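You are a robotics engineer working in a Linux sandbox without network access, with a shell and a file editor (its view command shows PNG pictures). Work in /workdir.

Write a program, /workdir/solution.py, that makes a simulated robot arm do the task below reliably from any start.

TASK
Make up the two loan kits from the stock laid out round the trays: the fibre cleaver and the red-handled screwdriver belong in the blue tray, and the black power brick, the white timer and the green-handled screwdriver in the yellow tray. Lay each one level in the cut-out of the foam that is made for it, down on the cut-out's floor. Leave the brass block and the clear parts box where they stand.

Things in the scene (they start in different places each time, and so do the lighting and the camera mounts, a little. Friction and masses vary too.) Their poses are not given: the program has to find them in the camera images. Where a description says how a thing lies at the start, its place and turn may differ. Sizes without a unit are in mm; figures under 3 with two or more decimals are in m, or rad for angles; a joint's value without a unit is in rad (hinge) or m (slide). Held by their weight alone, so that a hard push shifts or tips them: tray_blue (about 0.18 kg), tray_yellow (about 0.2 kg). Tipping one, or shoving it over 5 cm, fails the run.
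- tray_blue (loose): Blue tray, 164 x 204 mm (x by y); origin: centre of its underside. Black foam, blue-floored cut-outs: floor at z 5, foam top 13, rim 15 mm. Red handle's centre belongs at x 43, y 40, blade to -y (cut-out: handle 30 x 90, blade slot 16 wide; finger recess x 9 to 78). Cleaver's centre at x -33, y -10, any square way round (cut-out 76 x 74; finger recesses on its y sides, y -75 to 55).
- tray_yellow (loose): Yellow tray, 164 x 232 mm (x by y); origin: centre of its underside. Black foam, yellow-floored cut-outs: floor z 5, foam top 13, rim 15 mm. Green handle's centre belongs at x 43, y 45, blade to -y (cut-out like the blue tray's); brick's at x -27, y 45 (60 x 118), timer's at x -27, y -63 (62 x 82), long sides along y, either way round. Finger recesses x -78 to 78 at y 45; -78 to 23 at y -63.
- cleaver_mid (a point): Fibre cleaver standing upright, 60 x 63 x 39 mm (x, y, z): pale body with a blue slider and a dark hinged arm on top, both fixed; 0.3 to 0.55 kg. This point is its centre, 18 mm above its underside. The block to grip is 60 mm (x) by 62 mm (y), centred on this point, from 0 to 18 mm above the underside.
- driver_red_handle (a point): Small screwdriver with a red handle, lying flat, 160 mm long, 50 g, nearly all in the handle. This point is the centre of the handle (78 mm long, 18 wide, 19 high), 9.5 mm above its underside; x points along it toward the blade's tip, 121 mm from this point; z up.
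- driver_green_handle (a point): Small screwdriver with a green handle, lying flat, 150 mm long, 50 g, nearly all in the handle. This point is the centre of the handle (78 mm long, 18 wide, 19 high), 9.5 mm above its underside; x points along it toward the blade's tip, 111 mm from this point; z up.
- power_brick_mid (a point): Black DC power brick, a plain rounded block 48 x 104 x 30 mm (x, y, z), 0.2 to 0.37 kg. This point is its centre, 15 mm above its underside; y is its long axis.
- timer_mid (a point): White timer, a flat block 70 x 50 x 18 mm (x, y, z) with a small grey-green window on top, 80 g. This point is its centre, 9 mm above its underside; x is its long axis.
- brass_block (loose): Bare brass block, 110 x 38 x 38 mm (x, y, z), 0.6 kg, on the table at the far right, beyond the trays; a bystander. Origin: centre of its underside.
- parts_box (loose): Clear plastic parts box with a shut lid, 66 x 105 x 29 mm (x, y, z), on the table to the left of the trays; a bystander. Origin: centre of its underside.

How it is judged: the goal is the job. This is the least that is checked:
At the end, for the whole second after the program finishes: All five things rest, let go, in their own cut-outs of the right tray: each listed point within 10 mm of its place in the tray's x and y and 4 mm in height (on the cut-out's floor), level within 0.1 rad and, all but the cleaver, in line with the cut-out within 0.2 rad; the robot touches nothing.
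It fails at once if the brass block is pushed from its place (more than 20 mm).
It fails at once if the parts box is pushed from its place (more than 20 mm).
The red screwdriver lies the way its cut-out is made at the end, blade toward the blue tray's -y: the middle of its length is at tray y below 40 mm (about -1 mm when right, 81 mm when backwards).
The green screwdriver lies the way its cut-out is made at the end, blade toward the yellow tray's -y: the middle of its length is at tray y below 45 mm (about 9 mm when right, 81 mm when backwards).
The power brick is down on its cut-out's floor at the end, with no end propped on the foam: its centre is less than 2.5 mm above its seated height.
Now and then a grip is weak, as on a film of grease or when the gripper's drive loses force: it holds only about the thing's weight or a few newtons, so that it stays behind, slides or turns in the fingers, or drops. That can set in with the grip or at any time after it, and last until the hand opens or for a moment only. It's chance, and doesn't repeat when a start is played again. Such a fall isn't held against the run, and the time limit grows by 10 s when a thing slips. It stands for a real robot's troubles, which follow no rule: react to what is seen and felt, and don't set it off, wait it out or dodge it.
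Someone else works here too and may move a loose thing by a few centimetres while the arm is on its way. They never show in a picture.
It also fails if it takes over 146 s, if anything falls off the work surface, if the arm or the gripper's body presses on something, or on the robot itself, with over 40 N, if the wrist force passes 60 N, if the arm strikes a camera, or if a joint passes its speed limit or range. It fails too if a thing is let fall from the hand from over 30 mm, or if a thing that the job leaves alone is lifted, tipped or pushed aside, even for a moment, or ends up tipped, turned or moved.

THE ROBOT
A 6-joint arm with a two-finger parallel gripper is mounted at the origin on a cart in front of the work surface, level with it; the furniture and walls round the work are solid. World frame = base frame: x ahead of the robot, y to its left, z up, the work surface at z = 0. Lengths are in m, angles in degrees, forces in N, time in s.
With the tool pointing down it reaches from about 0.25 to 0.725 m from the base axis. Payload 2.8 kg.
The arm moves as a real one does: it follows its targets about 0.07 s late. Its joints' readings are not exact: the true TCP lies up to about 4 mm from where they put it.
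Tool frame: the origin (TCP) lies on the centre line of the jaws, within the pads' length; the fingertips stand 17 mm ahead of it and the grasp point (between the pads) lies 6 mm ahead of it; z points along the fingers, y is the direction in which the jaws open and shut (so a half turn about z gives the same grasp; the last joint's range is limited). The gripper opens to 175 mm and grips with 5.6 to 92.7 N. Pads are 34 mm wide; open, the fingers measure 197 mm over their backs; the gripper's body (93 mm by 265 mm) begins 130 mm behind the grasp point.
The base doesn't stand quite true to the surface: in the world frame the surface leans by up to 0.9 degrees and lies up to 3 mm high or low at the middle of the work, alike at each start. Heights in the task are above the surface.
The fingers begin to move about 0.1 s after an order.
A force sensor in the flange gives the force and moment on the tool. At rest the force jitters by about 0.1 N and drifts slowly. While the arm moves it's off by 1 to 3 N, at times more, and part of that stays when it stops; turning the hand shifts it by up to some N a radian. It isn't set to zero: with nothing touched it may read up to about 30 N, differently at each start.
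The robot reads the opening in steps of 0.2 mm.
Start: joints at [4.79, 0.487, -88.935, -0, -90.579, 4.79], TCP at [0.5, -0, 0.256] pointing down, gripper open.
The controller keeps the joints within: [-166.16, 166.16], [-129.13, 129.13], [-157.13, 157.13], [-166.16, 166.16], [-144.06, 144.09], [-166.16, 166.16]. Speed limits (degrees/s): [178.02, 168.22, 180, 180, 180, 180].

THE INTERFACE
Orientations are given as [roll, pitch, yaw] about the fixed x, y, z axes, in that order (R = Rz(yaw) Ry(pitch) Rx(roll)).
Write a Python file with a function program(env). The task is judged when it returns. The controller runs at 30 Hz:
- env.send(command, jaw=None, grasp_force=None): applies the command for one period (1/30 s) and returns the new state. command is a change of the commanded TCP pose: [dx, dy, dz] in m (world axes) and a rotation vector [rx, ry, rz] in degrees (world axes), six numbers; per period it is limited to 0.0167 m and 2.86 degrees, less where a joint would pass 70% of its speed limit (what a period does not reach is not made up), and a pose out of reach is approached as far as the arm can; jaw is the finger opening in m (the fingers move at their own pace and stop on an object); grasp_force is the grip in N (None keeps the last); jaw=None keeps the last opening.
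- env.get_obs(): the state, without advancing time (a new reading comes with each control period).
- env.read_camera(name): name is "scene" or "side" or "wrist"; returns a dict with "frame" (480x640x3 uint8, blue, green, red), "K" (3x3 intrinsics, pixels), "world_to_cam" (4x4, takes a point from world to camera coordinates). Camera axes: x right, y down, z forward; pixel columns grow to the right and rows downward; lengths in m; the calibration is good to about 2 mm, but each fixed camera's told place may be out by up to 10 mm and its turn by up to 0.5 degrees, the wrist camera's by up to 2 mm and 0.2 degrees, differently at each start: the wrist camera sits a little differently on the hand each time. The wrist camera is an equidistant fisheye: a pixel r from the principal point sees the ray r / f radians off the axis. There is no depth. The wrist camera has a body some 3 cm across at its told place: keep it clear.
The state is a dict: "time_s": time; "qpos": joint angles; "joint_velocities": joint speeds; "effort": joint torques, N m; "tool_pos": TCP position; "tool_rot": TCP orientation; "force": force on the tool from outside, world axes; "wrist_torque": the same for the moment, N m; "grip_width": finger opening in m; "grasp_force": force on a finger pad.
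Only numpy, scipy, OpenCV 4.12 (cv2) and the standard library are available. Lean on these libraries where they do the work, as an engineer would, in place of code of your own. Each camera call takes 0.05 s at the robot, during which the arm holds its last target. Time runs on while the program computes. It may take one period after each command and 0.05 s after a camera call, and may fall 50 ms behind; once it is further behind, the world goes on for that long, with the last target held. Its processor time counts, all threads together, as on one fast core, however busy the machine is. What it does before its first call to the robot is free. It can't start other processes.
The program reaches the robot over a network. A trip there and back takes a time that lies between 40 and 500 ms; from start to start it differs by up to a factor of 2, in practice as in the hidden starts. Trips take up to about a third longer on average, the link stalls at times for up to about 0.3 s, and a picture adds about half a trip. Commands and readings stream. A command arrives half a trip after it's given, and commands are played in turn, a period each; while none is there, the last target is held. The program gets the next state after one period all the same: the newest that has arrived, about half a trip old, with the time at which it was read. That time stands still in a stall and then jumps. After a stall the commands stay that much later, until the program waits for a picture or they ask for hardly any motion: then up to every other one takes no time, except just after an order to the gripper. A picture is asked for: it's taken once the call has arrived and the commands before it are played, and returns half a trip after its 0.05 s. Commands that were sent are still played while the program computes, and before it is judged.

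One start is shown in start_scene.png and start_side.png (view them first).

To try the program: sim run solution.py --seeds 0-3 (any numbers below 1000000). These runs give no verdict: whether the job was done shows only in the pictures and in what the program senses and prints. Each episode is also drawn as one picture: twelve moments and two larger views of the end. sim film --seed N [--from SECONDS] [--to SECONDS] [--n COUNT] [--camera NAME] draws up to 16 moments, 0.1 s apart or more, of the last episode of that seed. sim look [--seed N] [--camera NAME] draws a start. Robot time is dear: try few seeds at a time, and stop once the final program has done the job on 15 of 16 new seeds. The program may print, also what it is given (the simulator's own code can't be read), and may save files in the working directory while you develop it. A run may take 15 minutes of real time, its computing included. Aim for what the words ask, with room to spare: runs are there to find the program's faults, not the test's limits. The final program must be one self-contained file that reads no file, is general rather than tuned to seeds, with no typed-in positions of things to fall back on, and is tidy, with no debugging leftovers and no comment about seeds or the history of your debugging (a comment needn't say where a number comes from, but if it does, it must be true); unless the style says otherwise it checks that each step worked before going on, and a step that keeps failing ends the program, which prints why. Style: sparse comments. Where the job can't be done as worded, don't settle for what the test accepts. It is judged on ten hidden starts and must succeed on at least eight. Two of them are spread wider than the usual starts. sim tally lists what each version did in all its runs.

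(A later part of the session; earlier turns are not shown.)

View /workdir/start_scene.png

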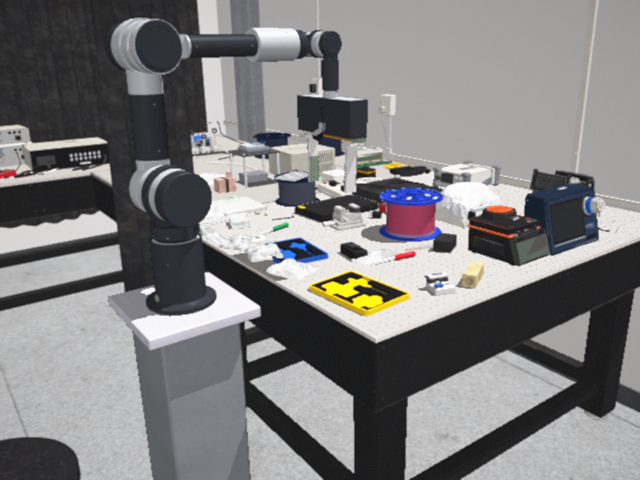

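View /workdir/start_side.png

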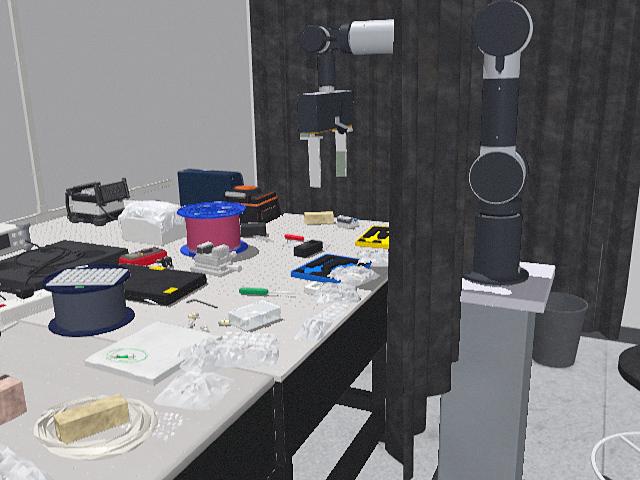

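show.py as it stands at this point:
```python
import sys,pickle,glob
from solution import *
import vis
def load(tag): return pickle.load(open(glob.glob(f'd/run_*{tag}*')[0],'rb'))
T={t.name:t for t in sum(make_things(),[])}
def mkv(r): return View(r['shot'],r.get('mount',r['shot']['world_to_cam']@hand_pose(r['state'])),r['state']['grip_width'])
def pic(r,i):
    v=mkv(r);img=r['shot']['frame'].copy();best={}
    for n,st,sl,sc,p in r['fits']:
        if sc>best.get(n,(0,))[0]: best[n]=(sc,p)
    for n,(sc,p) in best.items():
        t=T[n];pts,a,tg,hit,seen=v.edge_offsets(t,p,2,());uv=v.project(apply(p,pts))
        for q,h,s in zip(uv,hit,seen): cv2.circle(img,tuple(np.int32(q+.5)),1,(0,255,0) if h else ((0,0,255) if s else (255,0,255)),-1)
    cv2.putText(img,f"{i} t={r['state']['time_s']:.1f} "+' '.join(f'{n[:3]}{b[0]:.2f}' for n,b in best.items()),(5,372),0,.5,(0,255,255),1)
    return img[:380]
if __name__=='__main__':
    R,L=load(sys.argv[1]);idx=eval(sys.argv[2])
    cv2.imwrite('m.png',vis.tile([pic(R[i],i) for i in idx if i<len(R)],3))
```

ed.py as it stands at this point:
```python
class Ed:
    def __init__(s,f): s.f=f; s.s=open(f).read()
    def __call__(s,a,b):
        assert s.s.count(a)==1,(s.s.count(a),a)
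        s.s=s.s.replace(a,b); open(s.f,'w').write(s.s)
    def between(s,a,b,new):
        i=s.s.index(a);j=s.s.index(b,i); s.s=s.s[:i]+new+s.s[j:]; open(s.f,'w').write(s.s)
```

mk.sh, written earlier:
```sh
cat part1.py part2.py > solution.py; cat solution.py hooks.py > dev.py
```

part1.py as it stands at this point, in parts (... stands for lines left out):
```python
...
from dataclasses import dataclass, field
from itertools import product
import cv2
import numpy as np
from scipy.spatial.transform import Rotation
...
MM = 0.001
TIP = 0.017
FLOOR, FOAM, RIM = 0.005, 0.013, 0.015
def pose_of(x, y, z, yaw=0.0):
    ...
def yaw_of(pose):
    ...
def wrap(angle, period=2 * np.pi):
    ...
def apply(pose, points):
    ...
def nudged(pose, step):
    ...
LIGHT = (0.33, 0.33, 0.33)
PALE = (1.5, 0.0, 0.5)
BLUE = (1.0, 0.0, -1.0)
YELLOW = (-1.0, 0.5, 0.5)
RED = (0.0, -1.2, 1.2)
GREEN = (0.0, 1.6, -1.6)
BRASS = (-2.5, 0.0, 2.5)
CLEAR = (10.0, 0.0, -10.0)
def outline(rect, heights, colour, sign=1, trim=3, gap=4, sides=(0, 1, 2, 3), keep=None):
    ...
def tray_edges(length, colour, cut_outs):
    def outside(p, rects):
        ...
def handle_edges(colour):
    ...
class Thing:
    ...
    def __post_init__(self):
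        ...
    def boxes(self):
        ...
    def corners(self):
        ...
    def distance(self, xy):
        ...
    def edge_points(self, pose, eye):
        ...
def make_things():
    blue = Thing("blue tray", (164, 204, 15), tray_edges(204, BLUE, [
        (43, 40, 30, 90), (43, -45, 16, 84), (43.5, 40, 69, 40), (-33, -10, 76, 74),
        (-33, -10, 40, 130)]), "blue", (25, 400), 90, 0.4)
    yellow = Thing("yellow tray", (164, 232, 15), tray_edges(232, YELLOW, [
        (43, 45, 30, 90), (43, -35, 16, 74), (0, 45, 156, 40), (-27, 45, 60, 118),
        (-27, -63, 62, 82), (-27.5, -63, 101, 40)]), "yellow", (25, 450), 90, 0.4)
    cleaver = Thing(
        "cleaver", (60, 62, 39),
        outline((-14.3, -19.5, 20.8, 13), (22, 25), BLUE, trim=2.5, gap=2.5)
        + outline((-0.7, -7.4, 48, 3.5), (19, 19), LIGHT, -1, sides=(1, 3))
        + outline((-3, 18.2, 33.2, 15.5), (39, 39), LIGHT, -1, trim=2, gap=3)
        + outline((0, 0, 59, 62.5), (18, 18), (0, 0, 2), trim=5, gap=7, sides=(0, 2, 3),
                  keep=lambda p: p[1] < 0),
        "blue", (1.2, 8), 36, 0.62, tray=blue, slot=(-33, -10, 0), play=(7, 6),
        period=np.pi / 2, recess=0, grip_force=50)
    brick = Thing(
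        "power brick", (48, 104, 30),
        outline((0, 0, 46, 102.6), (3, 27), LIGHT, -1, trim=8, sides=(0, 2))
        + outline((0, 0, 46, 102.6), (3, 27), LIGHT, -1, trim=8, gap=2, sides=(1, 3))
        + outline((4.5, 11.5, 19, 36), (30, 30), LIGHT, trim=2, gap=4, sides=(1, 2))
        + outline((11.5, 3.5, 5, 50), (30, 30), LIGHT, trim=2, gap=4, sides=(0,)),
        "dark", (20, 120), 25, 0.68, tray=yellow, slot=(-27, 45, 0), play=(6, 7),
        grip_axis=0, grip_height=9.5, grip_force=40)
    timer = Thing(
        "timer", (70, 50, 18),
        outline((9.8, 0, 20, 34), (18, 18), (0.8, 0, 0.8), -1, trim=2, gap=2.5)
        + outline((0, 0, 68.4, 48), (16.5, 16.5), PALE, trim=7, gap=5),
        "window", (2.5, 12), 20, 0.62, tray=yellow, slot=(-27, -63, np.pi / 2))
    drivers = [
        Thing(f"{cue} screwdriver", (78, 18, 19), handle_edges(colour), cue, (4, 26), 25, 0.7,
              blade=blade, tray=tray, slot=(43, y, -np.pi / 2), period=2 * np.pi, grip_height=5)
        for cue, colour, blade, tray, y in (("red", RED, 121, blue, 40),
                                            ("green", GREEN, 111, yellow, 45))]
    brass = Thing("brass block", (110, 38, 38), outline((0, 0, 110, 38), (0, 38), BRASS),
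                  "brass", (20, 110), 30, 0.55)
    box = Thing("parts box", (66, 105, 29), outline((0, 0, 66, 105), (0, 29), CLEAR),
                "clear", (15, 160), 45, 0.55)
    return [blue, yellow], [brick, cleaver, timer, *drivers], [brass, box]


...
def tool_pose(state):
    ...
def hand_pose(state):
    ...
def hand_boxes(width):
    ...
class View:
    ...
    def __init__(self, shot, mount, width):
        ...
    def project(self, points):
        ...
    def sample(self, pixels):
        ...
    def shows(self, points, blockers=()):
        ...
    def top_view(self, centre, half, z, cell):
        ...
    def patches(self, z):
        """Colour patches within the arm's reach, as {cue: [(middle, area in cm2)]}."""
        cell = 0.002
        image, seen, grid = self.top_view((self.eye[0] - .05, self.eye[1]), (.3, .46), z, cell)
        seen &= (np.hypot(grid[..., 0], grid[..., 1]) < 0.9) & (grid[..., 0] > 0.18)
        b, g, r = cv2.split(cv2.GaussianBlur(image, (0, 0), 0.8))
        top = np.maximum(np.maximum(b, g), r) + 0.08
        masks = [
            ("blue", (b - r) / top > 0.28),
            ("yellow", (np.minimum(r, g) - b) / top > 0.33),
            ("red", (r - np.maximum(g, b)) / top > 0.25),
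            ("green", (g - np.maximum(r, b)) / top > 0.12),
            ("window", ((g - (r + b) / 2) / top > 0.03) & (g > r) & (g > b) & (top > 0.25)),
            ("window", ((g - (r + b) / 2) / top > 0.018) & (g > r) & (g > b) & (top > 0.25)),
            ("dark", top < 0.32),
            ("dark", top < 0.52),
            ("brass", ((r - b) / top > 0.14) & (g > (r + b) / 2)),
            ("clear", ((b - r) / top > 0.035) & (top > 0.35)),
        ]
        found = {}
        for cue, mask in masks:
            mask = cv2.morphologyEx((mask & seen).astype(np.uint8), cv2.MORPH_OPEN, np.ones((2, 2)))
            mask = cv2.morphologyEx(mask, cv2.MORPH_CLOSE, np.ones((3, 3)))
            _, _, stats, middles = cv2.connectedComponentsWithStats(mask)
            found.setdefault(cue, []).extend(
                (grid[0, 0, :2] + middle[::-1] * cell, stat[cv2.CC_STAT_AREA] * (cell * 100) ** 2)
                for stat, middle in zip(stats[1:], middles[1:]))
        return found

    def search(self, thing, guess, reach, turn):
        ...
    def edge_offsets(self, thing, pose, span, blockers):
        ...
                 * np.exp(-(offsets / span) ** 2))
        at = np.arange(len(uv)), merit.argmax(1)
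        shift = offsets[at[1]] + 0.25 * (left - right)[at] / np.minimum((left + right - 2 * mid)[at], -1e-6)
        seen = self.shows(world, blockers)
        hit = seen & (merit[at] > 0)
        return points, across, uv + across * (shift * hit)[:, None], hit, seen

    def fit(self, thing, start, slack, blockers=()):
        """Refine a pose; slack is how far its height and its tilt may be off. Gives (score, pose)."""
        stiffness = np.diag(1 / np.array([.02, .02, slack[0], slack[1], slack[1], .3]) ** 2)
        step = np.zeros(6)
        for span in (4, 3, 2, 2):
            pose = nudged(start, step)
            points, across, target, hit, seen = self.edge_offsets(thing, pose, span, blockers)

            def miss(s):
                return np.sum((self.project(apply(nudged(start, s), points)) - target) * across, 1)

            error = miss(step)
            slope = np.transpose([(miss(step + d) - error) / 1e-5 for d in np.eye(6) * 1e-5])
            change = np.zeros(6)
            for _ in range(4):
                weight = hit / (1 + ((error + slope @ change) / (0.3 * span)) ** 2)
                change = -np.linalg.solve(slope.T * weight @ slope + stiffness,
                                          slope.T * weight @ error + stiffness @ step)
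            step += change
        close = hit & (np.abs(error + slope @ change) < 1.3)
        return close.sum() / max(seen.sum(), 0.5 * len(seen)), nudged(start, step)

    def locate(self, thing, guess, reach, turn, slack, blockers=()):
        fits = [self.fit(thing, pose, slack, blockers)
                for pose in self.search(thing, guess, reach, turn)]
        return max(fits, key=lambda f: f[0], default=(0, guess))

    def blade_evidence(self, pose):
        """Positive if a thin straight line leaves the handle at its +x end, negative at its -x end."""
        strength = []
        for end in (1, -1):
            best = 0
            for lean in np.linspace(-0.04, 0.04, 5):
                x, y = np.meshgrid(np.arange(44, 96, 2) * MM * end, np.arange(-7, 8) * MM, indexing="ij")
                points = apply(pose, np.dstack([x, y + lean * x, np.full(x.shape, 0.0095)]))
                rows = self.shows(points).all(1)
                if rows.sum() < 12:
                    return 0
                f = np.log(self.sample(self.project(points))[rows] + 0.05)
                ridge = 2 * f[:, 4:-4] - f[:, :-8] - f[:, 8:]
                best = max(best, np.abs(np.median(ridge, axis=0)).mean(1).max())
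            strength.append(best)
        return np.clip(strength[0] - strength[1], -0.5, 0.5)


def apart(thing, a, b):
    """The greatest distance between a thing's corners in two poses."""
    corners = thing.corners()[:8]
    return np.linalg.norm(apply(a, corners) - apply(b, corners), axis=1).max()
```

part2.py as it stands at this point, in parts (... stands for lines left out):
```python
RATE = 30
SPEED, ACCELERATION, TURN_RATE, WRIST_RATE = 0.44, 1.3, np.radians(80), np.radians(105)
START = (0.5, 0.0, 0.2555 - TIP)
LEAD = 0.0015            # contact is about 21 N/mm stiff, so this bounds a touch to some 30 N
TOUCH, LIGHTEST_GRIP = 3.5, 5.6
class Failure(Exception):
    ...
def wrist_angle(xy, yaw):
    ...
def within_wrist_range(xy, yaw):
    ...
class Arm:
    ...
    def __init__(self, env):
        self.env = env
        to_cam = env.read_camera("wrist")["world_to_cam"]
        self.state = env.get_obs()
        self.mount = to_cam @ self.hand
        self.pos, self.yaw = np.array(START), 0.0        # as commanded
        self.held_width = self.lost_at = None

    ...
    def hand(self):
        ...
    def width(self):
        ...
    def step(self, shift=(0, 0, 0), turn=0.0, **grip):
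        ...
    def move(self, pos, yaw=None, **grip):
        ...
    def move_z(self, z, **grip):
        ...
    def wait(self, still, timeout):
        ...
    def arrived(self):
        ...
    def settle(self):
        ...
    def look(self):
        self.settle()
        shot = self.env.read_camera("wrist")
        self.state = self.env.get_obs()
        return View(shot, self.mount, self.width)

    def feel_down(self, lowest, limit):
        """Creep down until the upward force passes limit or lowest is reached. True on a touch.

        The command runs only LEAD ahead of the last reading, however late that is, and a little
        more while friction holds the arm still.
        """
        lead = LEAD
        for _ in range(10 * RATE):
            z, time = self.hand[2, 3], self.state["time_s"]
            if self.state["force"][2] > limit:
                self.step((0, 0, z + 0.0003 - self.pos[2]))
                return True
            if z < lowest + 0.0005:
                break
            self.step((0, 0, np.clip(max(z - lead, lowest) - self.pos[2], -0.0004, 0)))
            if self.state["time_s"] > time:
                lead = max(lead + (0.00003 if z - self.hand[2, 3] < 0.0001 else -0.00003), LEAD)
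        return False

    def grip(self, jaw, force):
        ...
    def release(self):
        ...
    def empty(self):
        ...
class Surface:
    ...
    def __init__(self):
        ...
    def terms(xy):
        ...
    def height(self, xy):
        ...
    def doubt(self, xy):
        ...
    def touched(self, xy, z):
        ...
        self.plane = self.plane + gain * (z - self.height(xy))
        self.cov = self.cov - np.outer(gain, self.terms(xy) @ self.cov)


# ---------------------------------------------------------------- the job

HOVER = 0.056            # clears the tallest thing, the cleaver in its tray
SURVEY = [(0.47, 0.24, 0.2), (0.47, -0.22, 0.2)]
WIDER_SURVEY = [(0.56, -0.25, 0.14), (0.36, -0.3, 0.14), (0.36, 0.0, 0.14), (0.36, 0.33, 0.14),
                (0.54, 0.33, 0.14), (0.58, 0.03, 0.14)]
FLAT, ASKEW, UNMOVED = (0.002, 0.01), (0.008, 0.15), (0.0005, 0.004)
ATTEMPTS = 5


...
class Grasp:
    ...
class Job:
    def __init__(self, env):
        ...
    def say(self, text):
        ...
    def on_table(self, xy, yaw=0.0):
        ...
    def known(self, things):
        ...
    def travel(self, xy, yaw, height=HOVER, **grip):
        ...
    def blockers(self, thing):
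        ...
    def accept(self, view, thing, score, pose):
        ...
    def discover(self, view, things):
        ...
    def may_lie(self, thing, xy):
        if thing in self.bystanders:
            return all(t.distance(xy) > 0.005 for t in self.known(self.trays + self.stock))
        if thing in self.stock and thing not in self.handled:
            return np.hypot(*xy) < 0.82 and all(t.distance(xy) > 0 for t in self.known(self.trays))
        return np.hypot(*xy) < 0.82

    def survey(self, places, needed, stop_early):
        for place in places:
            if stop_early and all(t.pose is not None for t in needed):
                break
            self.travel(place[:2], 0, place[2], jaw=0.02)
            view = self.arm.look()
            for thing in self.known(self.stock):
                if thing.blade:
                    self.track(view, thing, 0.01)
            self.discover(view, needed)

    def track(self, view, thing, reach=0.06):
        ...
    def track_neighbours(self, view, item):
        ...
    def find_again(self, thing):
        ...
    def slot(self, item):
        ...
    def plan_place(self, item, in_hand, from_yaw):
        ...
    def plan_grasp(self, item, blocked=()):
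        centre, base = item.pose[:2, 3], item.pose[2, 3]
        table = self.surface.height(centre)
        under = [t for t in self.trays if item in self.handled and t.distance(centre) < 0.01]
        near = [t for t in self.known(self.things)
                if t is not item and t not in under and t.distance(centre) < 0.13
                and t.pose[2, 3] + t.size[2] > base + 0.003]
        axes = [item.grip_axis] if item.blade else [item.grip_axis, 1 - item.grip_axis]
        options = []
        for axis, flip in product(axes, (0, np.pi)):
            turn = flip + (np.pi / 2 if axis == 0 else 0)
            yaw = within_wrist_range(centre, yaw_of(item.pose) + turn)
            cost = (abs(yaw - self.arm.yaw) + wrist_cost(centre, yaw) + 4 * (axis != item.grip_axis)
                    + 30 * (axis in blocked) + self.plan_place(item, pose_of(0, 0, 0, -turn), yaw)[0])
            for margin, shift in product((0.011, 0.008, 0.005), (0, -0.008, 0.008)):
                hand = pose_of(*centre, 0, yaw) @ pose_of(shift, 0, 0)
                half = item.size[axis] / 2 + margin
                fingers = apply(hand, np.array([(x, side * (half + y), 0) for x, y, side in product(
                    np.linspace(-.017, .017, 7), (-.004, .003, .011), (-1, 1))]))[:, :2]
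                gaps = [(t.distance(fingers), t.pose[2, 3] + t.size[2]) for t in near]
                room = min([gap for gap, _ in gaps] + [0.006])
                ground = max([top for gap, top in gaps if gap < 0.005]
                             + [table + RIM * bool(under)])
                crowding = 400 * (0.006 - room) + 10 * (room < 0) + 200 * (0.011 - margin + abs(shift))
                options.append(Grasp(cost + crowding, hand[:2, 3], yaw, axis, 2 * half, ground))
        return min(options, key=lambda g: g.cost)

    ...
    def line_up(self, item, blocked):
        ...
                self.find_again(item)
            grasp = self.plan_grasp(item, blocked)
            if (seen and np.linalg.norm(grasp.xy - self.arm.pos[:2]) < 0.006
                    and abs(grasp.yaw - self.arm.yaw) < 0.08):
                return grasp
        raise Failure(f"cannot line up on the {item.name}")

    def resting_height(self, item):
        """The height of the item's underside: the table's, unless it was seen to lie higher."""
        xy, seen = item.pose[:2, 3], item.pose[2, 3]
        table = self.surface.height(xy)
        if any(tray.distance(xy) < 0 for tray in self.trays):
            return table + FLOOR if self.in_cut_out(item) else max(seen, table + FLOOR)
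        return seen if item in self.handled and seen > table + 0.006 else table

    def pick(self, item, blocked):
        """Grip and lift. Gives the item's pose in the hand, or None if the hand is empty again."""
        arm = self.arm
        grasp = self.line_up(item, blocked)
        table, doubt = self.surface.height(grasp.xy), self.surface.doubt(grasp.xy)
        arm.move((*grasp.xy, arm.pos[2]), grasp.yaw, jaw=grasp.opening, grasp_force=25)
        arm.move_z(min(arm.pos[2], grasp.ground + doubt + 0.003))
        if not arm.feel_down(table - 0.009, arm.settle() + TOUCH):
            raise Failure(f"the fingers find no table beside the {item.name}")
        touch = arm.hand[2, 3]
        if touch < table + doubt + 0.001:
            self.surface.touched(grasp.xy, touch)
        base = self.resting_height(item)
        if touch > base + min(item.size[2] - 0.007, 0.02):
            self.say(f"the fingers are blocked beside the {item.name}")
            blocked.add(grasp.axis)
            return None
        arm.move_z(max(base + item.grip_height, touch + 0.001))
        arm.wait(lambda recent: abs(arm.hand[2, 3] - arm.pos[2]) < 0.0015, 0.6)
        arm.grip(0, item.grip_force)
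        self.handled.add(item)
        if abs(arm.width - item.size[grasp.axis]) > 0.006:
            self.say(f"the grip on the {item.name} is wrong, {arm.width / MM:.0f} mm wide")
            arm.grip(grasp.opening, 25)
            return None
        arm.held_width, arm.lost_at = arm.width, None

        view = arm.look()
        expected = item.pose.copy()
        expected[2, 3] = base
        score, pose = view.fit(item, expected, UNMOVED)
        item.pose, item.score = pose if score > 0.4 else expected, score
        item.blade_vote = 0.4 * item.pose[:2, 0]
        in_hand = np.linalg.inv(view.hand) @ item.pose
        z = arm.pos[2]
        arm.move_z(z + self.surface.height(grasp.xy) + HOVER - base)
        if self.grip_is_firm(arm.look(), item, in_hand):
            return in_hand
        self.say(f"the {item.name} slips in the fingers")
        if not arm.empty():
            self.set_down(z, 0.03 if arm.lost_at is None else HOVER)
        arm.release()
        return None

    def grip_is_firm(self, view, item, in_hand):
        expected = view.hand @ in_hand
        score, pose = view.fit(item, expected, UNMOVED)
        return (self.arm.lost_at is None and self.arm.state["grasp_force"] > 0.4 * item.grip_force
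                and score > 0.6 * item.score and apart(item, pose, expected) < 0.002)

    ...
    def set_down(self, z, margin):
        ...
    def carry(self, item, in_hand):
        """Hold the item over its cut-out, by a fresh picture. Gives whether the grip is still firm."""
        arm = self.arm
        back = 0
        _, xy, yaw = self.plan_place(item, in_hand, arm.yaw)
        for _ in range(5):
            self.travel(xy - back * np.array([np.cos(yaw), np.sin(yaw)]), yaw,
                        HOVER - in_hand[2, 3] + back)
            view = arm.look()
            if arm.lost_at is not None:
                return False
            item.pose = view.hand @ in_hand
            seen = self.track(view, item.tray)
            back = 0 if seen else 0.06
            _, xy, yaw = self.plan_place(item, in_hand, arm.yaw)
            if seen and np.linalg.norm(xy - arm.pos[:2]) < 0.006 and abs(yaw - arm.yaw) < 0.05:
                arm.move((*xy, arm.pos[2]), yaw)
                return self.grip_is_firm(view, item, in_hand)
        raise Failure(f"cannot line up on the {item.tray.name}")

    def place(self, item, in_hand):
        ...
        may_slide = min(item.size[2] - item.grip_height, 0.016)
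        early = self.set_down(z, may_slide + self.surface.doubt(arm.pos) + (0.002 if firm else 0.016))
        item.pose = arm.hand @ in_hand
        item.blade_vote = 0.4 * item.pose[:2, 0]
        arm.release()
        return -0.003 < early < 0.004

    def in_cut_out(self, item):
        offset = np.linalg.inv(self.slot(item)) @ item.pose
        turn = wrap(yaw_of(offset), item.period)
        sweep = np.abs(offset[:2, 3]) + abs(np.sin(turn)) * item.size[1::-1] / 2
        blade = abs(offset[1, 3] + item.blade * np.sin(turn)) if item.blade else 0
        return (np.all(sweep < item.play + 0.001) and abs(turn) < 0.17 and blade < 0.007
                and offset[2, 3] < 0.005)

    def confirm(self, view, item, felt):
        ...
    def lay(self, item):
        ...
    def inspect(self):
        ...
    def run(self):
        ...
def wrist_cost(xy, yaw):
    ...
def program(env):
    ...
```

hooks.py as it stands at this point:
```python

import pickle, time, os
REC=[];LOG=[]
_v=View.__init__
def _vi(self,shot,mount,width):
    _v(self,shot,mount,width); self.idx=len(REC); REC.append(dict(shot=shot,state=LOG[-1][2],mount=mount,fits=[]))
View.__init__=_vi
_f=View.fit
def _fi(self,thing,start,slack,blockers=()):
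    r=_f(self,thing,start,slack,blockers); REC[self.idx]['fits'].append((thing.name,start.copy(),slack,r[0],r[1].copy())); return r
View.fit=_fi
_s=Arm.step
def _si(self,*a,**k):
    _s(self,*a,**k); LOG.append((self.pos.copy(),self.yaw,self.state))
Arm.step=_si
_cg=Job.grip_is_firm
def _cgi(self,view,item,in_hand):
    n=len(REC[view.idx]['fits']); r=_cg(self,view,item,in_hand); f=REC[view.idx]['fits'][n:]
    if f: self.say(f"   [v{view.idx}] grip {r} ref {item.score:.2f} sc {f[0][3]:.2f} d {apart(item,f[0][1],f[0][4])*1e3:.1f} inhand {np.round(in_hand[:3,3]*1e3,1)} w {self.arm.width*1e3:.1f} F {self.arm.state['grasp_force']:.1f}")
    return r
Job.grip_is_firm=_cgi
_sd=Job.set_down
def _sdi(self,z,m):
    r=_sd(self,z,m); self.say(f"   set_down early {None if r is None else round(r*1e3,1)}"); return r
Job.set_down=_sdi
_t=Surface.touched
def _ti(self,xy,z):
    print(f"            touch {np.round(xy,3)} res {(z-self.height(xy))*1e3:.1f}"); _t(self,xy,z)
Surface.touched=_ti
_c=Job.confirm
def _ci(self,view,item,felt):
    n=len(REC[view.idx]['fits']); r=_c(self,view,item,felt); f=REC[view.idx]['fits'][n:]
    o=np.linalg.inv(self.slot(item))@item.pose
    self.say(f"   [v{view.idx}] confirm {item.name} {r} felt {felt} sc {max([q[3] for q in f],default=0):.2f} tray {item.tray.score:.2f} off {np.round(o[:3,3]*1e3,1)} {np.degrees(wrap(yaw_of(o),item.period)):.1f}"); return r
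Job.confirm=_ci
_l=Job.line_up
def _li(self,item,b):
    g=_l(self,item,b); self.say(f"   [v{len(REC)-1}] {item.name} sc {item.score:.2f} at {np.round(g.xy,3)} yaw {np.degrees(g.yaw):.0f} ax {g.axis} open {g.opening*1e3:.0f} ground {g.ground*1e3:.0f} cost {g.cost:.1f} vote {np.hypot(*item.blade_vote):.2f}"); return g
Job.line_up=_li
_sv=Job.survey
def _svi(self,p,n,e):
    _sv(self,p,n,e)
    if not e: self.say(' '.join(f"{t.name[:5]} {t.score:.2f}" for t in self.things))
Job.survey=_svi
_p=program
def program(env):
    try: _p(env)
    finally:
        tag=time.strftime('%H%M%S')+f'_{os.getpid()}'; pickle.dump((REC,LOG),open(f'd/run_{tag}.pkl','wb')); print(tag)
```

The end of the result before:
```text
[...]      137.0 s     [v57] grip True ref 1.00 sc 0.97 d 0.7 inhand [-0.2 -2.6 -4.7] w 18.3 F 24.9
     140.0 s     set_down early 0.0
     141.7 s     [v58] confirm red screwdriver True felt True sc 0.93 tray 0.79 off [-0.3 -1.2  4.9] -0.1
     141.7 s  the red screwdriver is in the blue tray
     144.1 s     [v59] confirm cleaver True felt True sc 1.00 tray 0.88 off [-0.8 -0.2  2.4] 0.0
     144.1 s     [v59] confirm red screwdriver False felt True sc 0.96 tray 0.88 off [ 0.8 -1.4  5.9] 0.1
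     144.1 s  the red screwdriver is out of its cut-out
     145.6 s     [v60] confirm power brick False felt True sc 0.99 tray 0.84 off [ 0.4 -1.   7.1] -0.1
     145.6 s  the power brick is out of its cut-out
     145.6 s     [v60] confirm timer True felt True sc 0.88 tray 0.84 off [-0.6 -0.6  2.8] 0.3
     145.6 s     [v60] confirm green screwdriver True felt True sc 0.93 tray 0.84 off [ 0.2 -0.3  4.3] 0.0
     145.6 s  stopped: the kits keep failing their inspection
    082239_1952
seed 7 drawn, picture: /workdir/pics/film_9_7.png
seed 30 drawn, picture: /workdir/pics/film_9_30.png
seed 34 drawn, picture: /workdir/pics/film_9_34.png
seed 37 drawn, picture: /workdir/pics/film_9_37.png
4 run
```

```bash
cd /workdir; python - <<'E'
from show import *
ims=[]
for tag,idx in (('082143',[0,1,10,15,25,26]),('082239',[25,26,27,29,30,32]),('082154',[0,6,17])):
    R,L=load(tag); ims+=[pic(R[i],i) for i in idx]
cv2.imwrite('m.png',vis.tile(ims,3))
for tag,a,b in (('082239',62.5,71.5),('082239',94.5,101.3),('082216',49.3,56.5)):
    R,L=load(tag);print(' '.join(f"{s['time_s']:.1f}:z{hand_pose(s)[2,3]*1e3:.0f},f{s['force'][2]:.1f},w{s['grip_width']*1e3:.1f},g{s['grasp_force']:.0f}" for p,y,s in L[::6] if a<s['time_s']<b),'\n')
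E
```

View /workdir/m.png

```text
62.7:z9,f-17.3,w35.9,g0 62.9:z10,f-17.6,w18.3,g25 63.2:z10,f-18.0,w18.3,g11 63.4:z22,f-22.3,w18.3,g11 63.6:z62,f-15.7,w18.3,g11 63.8:z69,f-18.0,w18.3,g11 64.2:z67,f-17.6,w18.3,g11 64.4:z66,f-17.9,w18.3,g11 64.6:z63,f-18.1,w18.3,g11 64.8:z64,f-17.8,w18.3,g11 65.0:z64,f-19.5,w18.3,g11 65.2:z64,f-17.5,w18.3,g11 65.4:z64,f-17.4,w18.3,g11 65.6:z64,f-16.9,w18.3,g11 65.8:z64,f-20.5,w18.3,g11 66.0:z63,f-16.7,w18.3,g11 66.2:z63,f-15.0,w18.3,g11 66.4:z63,f-16.9,w18.3,g11 66.6:z62,f-17.3,w18.3,g11 66.8:z63,f-18.3,w18.3,g11 67.0:z63,f-18.2,w18.3,g11 67.2:z63,f-17.8,w18.3,g11 67.5:z63,f-18.0,w18.3,g11 67.7:z60,f-15.4,w18.3,g11 67.9:z31,f-19.2,w18.3,g11 68.1:z27,f-18.4,w18.3,g11 68.3:z27,f-17.5,w18.3,g11 68.5:z26,f-17.4,w18.3,g11 68.7:z26,f-17.6,w18.3,g11 68.9:z25,f-17.3,w18.3,g11 69.1:z23,f-17.1,w18.3,g11 69.3:z21,f-17.6,w18.3,g11 69.5:z19,f-17.7,w18.3,g11 69.7:z17,f-17.4,w18.3,g11 69.9:z16,f-18.3,w18.3,g11 70.1:z14,f-18.0,w18.3,g11 70.3:z12,f-17.4,w18.3,g11 70.5:z10,f-16.1,w18.3,g11 70.7:z8,f-16.4,w18.3,g11 70.9:z7,f-6.0,w18.3,g13 71.1:z7,f-1.8,w22.2,g7 71.3:z7,f-1.3,w27.1,g8 

94.7:z7,f-15.9,w39.9,g1 94.9:z9,f-17.5,w39.9,g0 95.1:z11,f-16.6,w39.9,g0 95.3:z12,f-17.5,w29.8,g0 95.5:z12,f-18.0,w18.3,g25 95.8:z12,f-18.0,w18.3,g18 96.0:z29,f-20.5,w18.3,g18 96.2:z63,f-15.3,w18.3,g18 96.5:z65,f-17.8,w18.3,g18 96.7:z61,f-18.0,w18.3,g18 97.1:z62,f-17.5,w18.3,g18 97.3:z62,f-17.9,w18.3,g18 97.5:z54,f-16.6,w18.3,g18 97.7:z27,f-20.4,w18.3,g18 97.9:z27,f-17.8,w18.3,g18 98.1:z27,f-17.9,w18.3,g18 98.3:z27,f-17.4,w18.3,g18 98.5:z26,f-17.5,w18.3,g18 98.7:z24,f-17.7,w18.3,g18 98.9:z22,f-17.5,w18.3,g18 99.1:z20,f-17.9,w18.3,g18 99.3:z18,f-17.5,w18.3,g18 99.5:z17,f-17.1,w18.3,g18 99.7:z15,f-17.0,w18.3,g18 99.9:z13,f-17.4,w18.3,g18 100.1:z11,f-15.0,w18.3,g18 100.3:z9,f-15.1,w18.3,g18 100.5:z7,f-15.3,w18.3,g18 100.7:z7,f-5.1,w18.3,g18 100.9:z7,f1.5,w25.9,g9 101.1:z7,f1.8,w27.2,g10 101.3:z9,f-20.9,w27.2,g0 

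49.4:z3,f21.3,w39.9,g0 49.6:z5,f21.5,w39.9,g0 49.8:z5,f21.5,w18.3,g25 50.0:z5,f21.2,w18.3,g25 50.3:z7,f19.6,w18.3,g25 50.5:z38,f20.1,w18.3,g25 50.7:z64,f22.5,w18.3,g25 50.9:z64,f20.8,w18.3,g25 51.3:z62,f21.4,w18.1,g25 51.5:z60,f23.9,w18.1,g25 51.6:z47,f22.4,w18.1,g25 51.9:z33,f22.1,w18.1,g25 52.1:z33,f21.7,w18.1,g25 52.3:z33,f21.7,w18.1,g25 52.5:z33,f21.5,w18.1,g25 52.7:z32,f21.6,w18.1,g25 52.9:z32,f21.2,w18.1,g25 53.1:z30,f21.1,w18.1,g25 53.3:z28,f21.1,w18.1,g25 53.5:z27,f21.5,w18.1,g25 53.7:z25,f21.4,w18.1,g25 53.9:z23,f21.5,w18.1,g25 54.1:z21,f21.5,w18.1,g25 54.3:z20,f21.3,w18.1,g25 54.5:z18,f21.6,w18.1,g25 54.7:z16,f22.0,w18.1,g25 54.9:z15,f21.7,w18.1,g25 55.1:z13,f22.2,w18.1,g25 55.3:z12,f29.1,w18.1,g25 55.5:z12,f23.8,w18.3,g6 55.7:z11,f31.7,w18.3,g6 55.9:z11,f33.4,w18.3,g6 56.1:z11,f33.8,w18.3,g6 56.3:z11,f23.0,w23.6,g0 56.5:z11,f21.4,w27.2,g0
```

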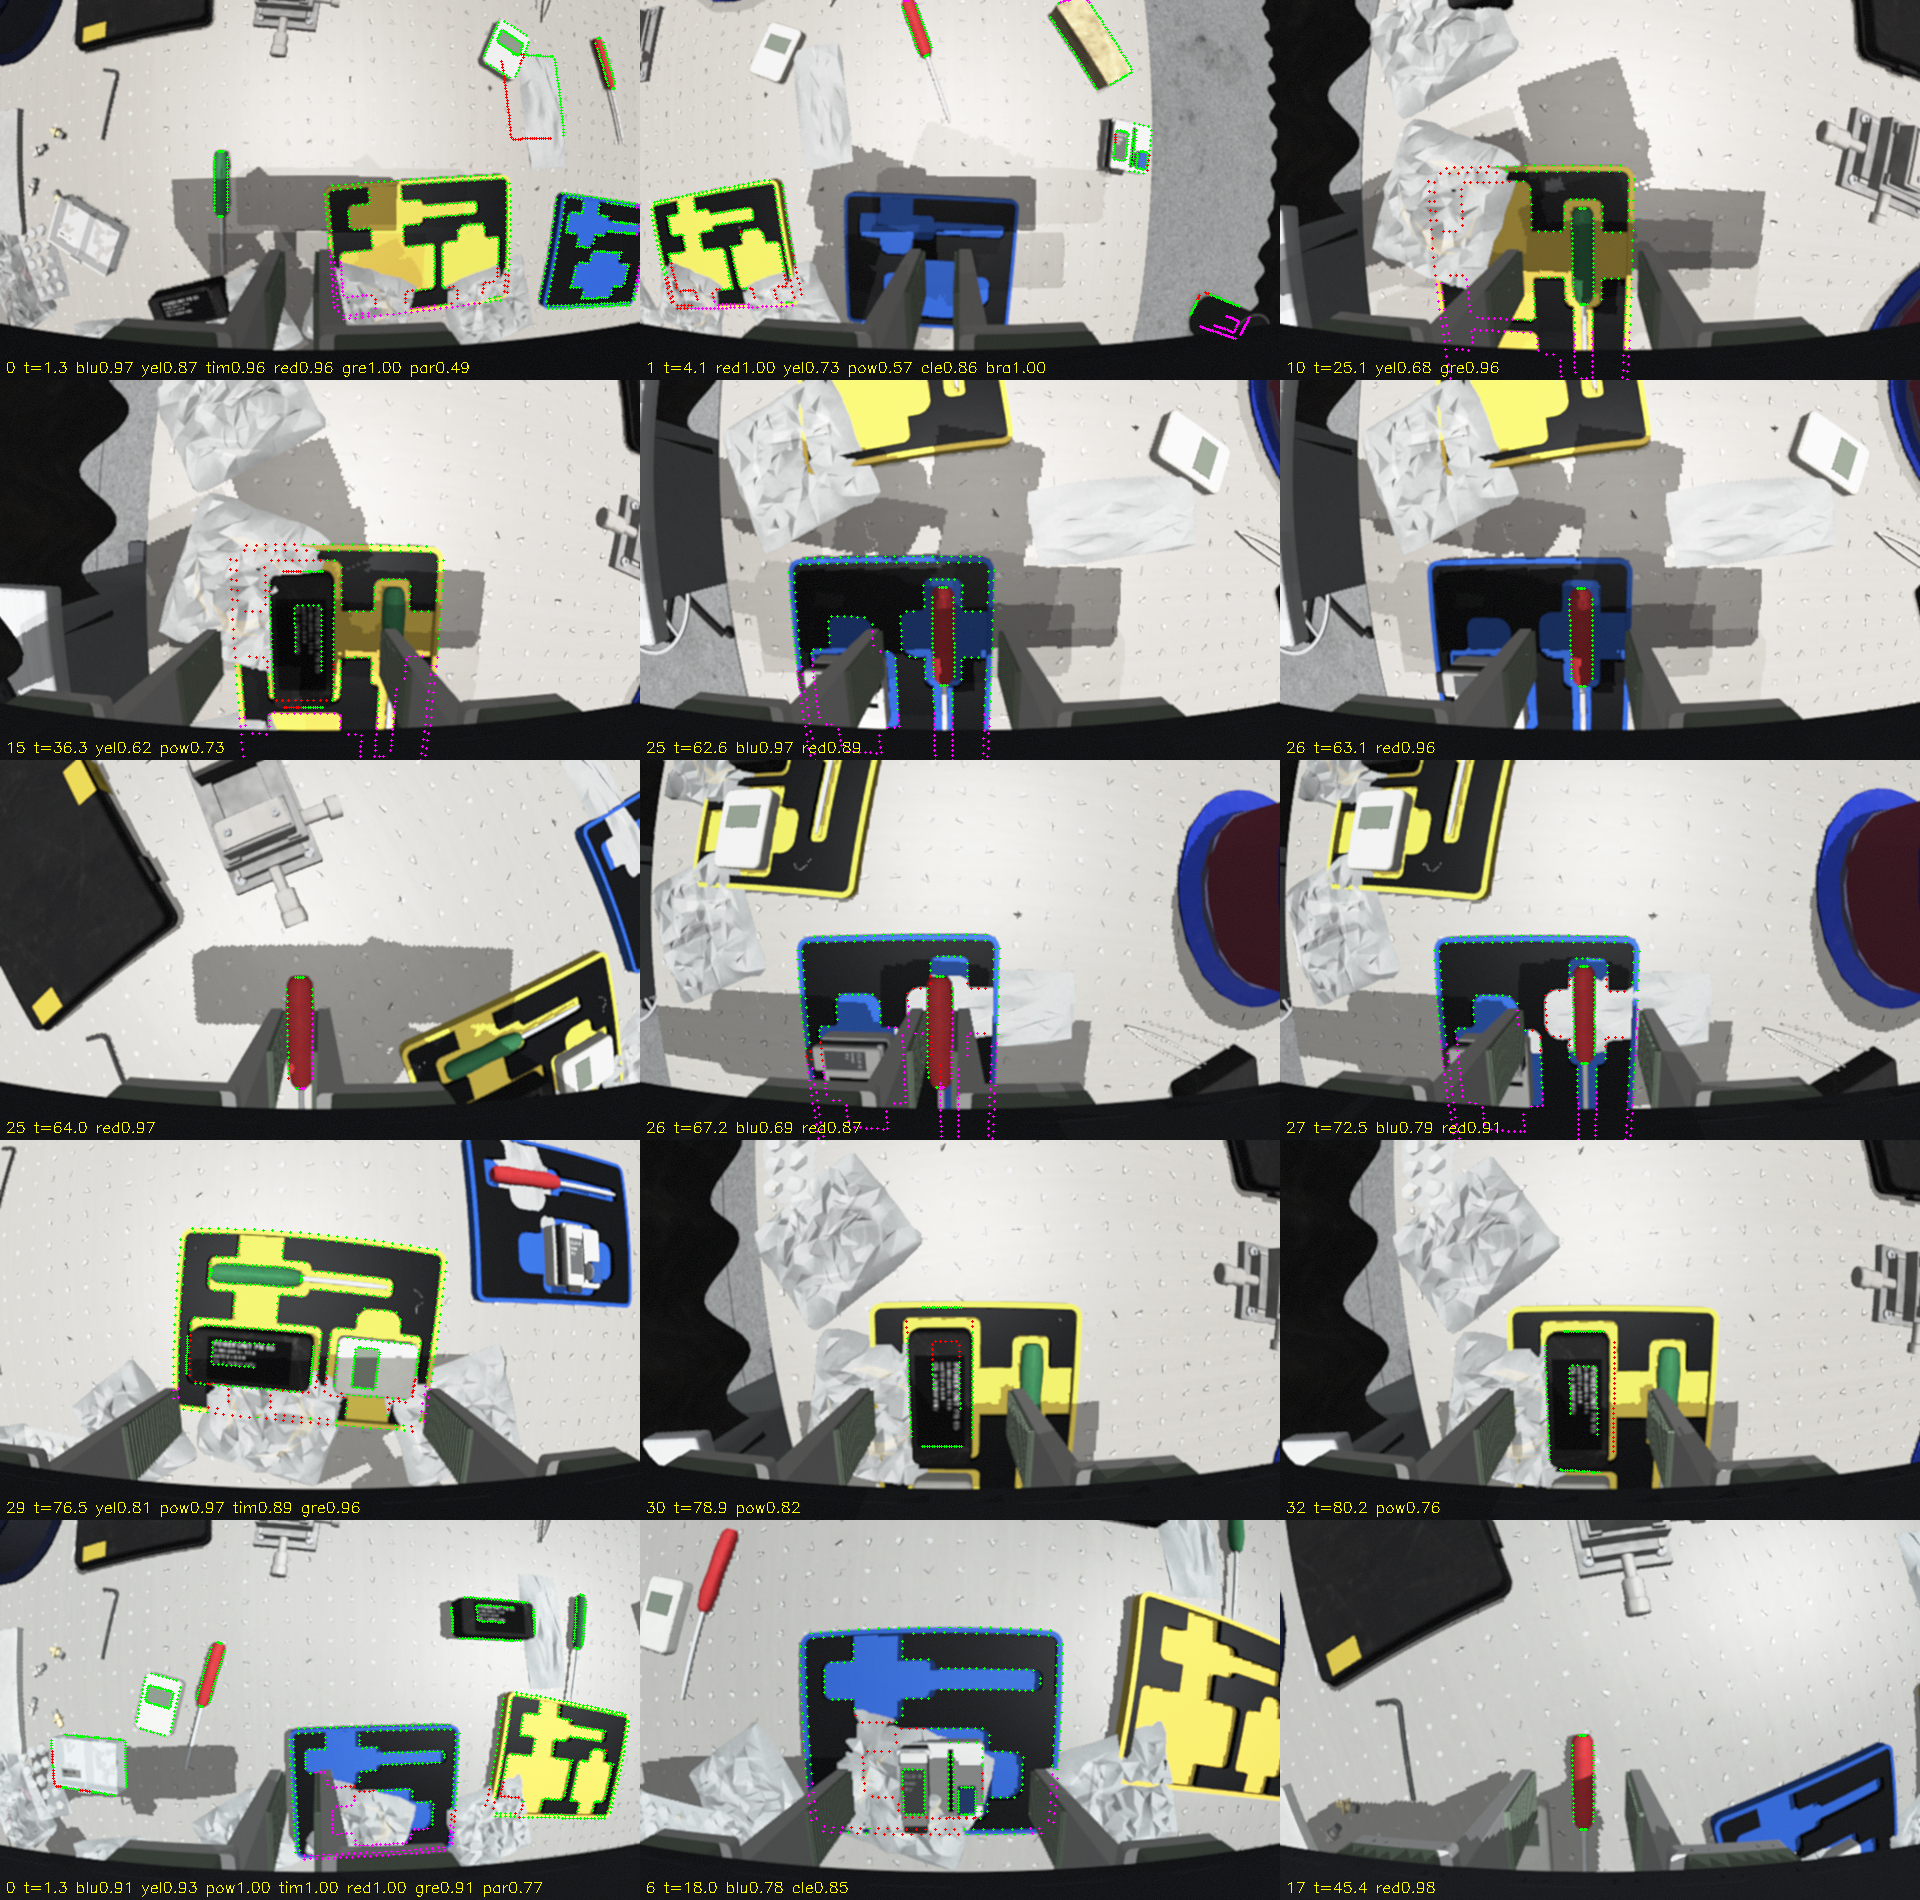

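```bash
cd /workdir; python - <<'E'
from show import *
ims=[];i2=[];i3=[]
for f in sorted(glob.glob('d/run_*'))[1:]:
    R,L=pickle.load(open(f,'rb'));v=mkv(R[0])
    im,seen,g=v.top_view((.45,.52),.15,.015,.001);im=im[::-1,::-1]
    ims.append(np.clip(im*200,0,255).astype(np.uint8));b,gg,r=cv2.split(cv2.GaussianBlur(im,(0,0),1.5))
    i2.append(cv2.cvtColor(np.clip(128+(b-r)/(np.maximum(b,r)+.08)*1500,0,255).astype(np.uint8),8))
cv2.imwrite('m.png',vis.tile(ims+i2,len(ims)))
E
```

View /workdir/m.png

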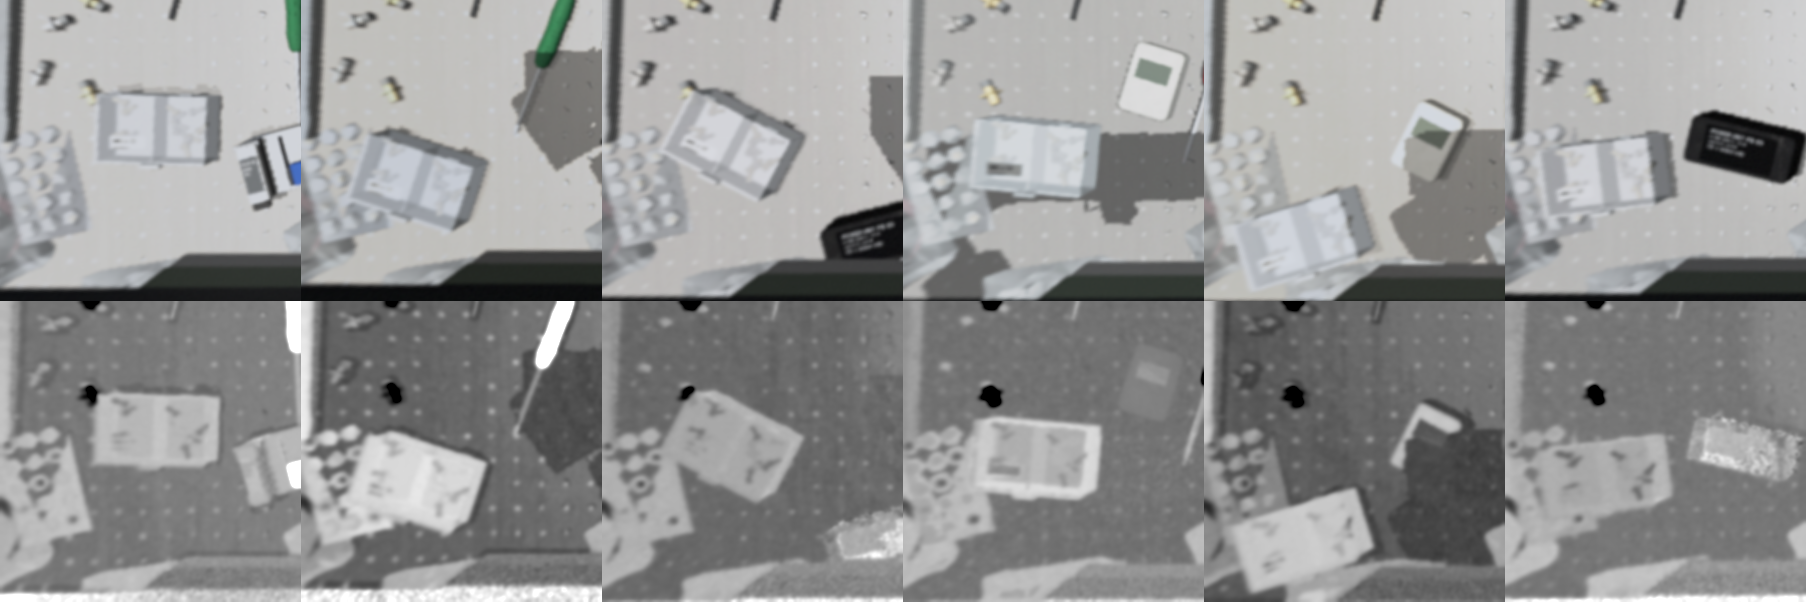

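```bash
cd /workdir; python - <<'E'
from ed import Ed
r=Ed('part1.py')
r.between("    def fit(self","    def blade_evidence",'''    def fit(self, thing, start, slack, blockers=()):
        """Refine a pose; slack is how far its height and its tilt may be off. Gives (score, pose).

        A seventh unknown takes up the blur that makes bright patches look larger or smaller.
        """
        stiffness = np.diag(1 / np.array([.02, .02, slack[0], slack[1], slack[1], .3, 1]) ** 2)
        step = np.zeros(7)
        for span in (4, 3, 2, 2):
            pose = nudged(start, step[:6])
            points, across, target, hit, seen = self.edge_offsets(thing, pose, span, blockers)

            def miss(s):
                uv = self.project(apply(nudged(start, s[:6]), points))
                return np.sum((uv - target) * across, 1) + s[6] * thing.edges[:, 9]

            error = miss(step)
            slope = np.transpose([(miss(step + d) - error) / 1e-5 for d in np.eye(7) * 1e-5])
            change = np.zeros(7)
            for _ in range(4):
                weight = hit / (1 + ((error + slope @ change) / (0.3 * span)) ** 2)
                change = -np.linalg.solve(slope.T * weight @ slope + stiffness,
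                                          slope.T * weight @ error + stiffness @ step)
            step += change
        pose = nudged(start, step[:6])
        close = hit & (np.abs(error + slope @ change) < 1.3)
        score = close.sum() / max(seen.sum(), 0.5 * len(seen))
        return score - (self.unlike_brick(thing, pose) if thing.cue == "dark" else 0), pose

    def unlike_brick(self, brick, pose):
        """A penalty that tells the brick from foam: its top is dark all over but for the print."""
        x, y = np.meshgrid(np.arange(-19, 20, 2) * MM, np.arange(-47, 48, 2) * MM)
        points = apply(pose, np.dstack([x, y, np.full(x.shape, brick.size[2])]))
        level, seen = self.sample(self.project(points)).max(2), self.shows(points)
        printed = (x > -.005) & (x < .015) & (y > -.006) & (y < .03)
        plain = seen & ((x < -.009) | (y > .034) | (y < -.028))
        if min(plain.sum(), (printed & seen).sum()) < 20:
            return 0.2
        dark = np.median(level[plain])
        return (2 * np.mean(level[plain] > 2 * dark + 0.1)
                + 0.3 * (np.percentile(level[printed & seen], 85) < 1.2 * dark + 0.02))

    def locate(self, thing, guess, reach, turn, slack, blockers=()):
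        fits = [self.fit(thing, pose, slack, blockers)
                for pose in self.search(thing, guess, reach, turn)]
        return max(fits, key=lambda f: f[0], default=(0, guess))

''')
r('''            ("clear", ((b - r) / top > 0.035) & (top > 0.35)),''','''            ("clear", ((b - r) / top > 0.018) & (top > 0.35)),
            ("clear", ((b - r) / top > 0.04) & (top > 0.35)),''')
r('"clear", (15, 160), 45, 0.55)','"clear", (15, 400), 100, 0.55)')
r=Ed('part2.py')
r('''        to_cam = env.read_camera("wrist")["world_to_cam"]
        self.state = env.get_obs()
        self.mount = to_cam @ self.hand
''','''        self.state = env.get_obs()
        self.mount = None
''')
r('''        self.state = self.env.get_obs()
        return View''','''        self.state = self.env.get_obs()
        if self.mount is None:
            self.mount = shot["world_to_cam"] @ self.hand
        return View''')
r("z + 0.0003 - self.pos[2]","z + 0.0008 - self.pos[2]")
r("SURVEY = [(0.47, 0.24, 0.2), (0.47, -0.22, 0.2)]","SURVEY = [START, (0.42, 0.26, 0.2), (0.43, -0.22, 0.2)]")
r("            self.travel(place[:2], 0, place[2], jaw=0.02)\n","            if place is not START:\n                self.travel(place[:2], 0, place[2], jaw=0.02)\n")
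r('''        if thing in self.bystanders:
            return all''','''        if thing.cue == "clear" and any(xy[1] < t.pose[1, 3] + 0.2 for t in self.known(self.trays)):
            return False
        if thing in self.bystanders:
            return all''')
r('''crowding = 400 * (0.006 - room) + 10 * (room < 0) + 200 * (0.011 - margin + abs(shift))''','''crowding = (800 * (0.006 - room) + 10 * (room < 0) + 300 * (0.011 - margin)
                            + 400 * abs(shift))''')
r.between("    def resting_height","    def pick(",'''    def resting_height(self, item):
        """The height of the item's underside, and how far it may be off."""
        xy, seen = item.pose[:2, 3], item.pose[2, 3]
        table = self.surface.height(xy)
        if self.in_cut_out(item, 0.002):
            return table + FLOOR, 0
        if any(tray.distance(xy) < 0 for tray in self.trays):
            return max(seen, table + FLOOR), 0.005
        if item in self.handled and seen > table + 0.005:
            return seen, 0.005
        return table, 0

''')
r("base = self.resting_height(item)","base, unsure = self.resting_height(item)")
r("max(base + item.grip_height, touch + 0.001)","max(base + item.grip_height - unsure, touch + 0.0015)")
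r('''        view = arm.look()
        expected = item.pose.copy()''','''        view = arm.look()
        if not self.grip_is_strong(item):
            self.say(f"the grip on the {item.name} is weak")
            arm.release()
            return None
        expected = item.pose.copy()''')
r('''    def grip_is_firm(''','''    def grip_is_strong(self, item):
        return self.arm.lost_at is None and self.arm.state["grasp_force"] > 0.8 * item.grip_force

    def grip_is_firm(''')
r('''(self.arm.lost_at is None and self.arm.state["grasp_force"] > 0.4 * item.grip_force
                and score > 0.6 * item.score and apart(item, pose, expected) < 0.002)''','''(self.grip_is_strong(item) and score > 0.6 * item.score
                and apart(item, pose, expected) < 0.002)''')
r.between("    def in_cut_out","    def lay(",'''    def in_cut_out(self, item, room):
        """Whether the item's outline lies at least this far inside its cut-out's."""
        offset = np.linalg.inv(self.slot(item)) @ item.pose
        turn = wrap(yaw_of(offset), item.period)
        sweep = np.abs(offset[:2, 3]) + abs(np.sin(turn)) * item.size[1::-1] / 2
        blade = abs(offset[1, 3] + item.blade * np.sin(turn)) if item.blade else 0
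        return np.all(sweep < item.play - room) and abs(turn) < 0.17 and blade < 0.007

    def confirm(self, view, item, felt):
        """Whether the item is in its cut-out: as seen, or as felt where the picture cannot tell."""
        guess = self.on_table(item.pose[:2, 3], yaw_of(item.pose)) @ pose_of(0, 0, FLOOR)
        score, pose = view.locate(item, guess, 0.015, 0.2, (0.0005, 0.02))
        if score < 0.8 * item.good:
            return felt
        item.pose = pose
        return self.in_cut_out(item, -0.001 if felt else 0.002)

''')
r=Ed('hooks.py')
r("state=LOG[-1][2]","state=LOG[-1][2]")
E
sh mk.sh; cat > off.py <<'E'
from show import *
for f in sorted(glob.glob('d/run_*'))[1:]:
  R,L=pickle.load(open(f,'rb'));out={n:[] for n in T}
  v=mkv(R[0]);t=T['parts box'];print(f,[round(v.locate(t,pose_of(*xy,.005),t.cue_reach,np.pi,FLAT)[0],2) for xy,a in v.patches(.015)['clear'] if 15<a<400 and xy[1]>.35])
  for i,r in enumerate(R):
    v=mkv(r);h=(v.hand[2,3]-vis.plane(*v.hand[:2,3]))
    if r['state']['grasp_force']>1 or h>.13: continue
    for n in list(T)[2:7]:
        fs=[f for f in r['fits'] if f[0]==n]
        if not fs: continue
        f=max(fs,key=lambda f:f[3])
        if f[3]<.6: continue
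        sc,p=v.locate(T[n],pose_of(*f[4][:2,3],vis.plane(*f[4][:2,3]),yaw_of(f[4])),.05,.3,ASKEW); out[n].append(f"{i}:{sc:.2f}/{(p[2,3]-vis.plane(*p[:2,3]))*1e3:.0f}")
  for n in list(T)[2:7]: print('  ',n[:5],' '.join(out[n]))
E
python off.py
```

```text
d/run_081701_1770.pkl [np.float64(0.51), np.float64(0.41), np.float64(0.92), np.float64(0.36), np.float64(0.92), np.float64(0.92), np.float64(0.63)]
   power 12:0.98/-1 13:1.00/-3 14:0.97/-1 15:1.00/-3 16:0.97/-1 17:1.00/-3 18:0.98/-1 22:0.83/2 34:0.81/4
   cleav 2:0.96/-2 6:1.00/3 33:0.97/2
   timer 7:0.94/-4 11:0.96/4 34:1.00/3
   red s 28:0.96/1 32:0.96/4 33:1.00/5
   green 2:0.98/2 23:0.96/0 27:0.96/2 34:0.96/8
d/run_081718_1772.pkl [np.float64(0.79), np.float64(0.79), np.float64(0.49)]
   power 7:1.00/-0 8:0.99/-1 9:1.00/2 12:0.99/1 18:0.84/6 19:0.95/10 23:0.83/3 39:0.81/2
   cleav 24:0.94/-3 28:1.00/2 40:1.00/3
   timer 2:0.82/-5 6:0.94/4 39:0.89/3
   red s 29:0.98/2 33:0.96/5 40:1.00/7
   green 24:0.96/-0 34:0.96/2 38:0.96/5 39:0.98/9
d/run_082143_1953.pkl [np.float64(0.87)]
   power 11:0.99/1 15:0.73/1
   cleav 16:0.91/-0 20:1.00/6
   timer 
   red s 21:0.96/2 25:0.96/6 26:0.96/5 27:0.96/6 28:0.96/5 29:0.96/5
   green 6:0.96/2 10:0.96/5
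d/run_082154_1954.pkl [np.float64(0.76), np.float64(0.76)]
   power 12:1.00/-1 16:0.94/5
   cleav 2:0.89/-1 6:0.86/4
   timer 
   red s 17:0.98/1 21:0.96/4 22:0.96/4 26:0.96/4 27:0.98/4 31:0.96/4 32:0.98/4 36:0.96/4 37:0.98/4 41:0.96/4
   green 7:0.98/2 11:0.96/5
d/run_082216_1955.pkl [np.float64(1.0), np.float64(0.7), np.float64(1.0), np.float64(0.7)]
   power 12:1.00/2 16:0.87/7
   cleav 2:0.91/-0 6:1.00/6
   timer 7:0.90/-2 11:1.00/4
   red s 7:0.96/3 25:0.98/1 29:0.96/5 30:0.96/6 33:0.98/5 34:0.96/5 35:0.96/6 36:0.98/6
   green 17:0.96/1 20:0.96/1 24:0.96/5
d/run_082239_1952.pkl [np.float64(0.73), np.float64(0.43)]
   power 13:1.00/-1 17:0.84/3 29:0.96/8 30:0.84/3 31:1.00/2 32:0.76/12 36:0.84/2 48:0.94/8 49:0.84/3 53:0.84/3 60:0.96/8
   cleav 2:0.93/-4 6:1.00/2 28:1.00/3 47:1.00/3 59:1.00/3
   timer 18:1.00/-5 22:0.92/4 29:0.89/4 48:0.88/5 60:0.88/5
   red s 23:0.96/2 27:1.00/7 28:0.96/10 37:1.00/8 41:1.00/8 42:1.00/7 46:1.00/7 47:0.96/9 54:0.98/8 58:1.00/7 59:0.96/9
   green 7:1.00/2 8:0.98/1 12:0.96/2 29:0.96/9 48:0.96/9 60:0.98/9
```

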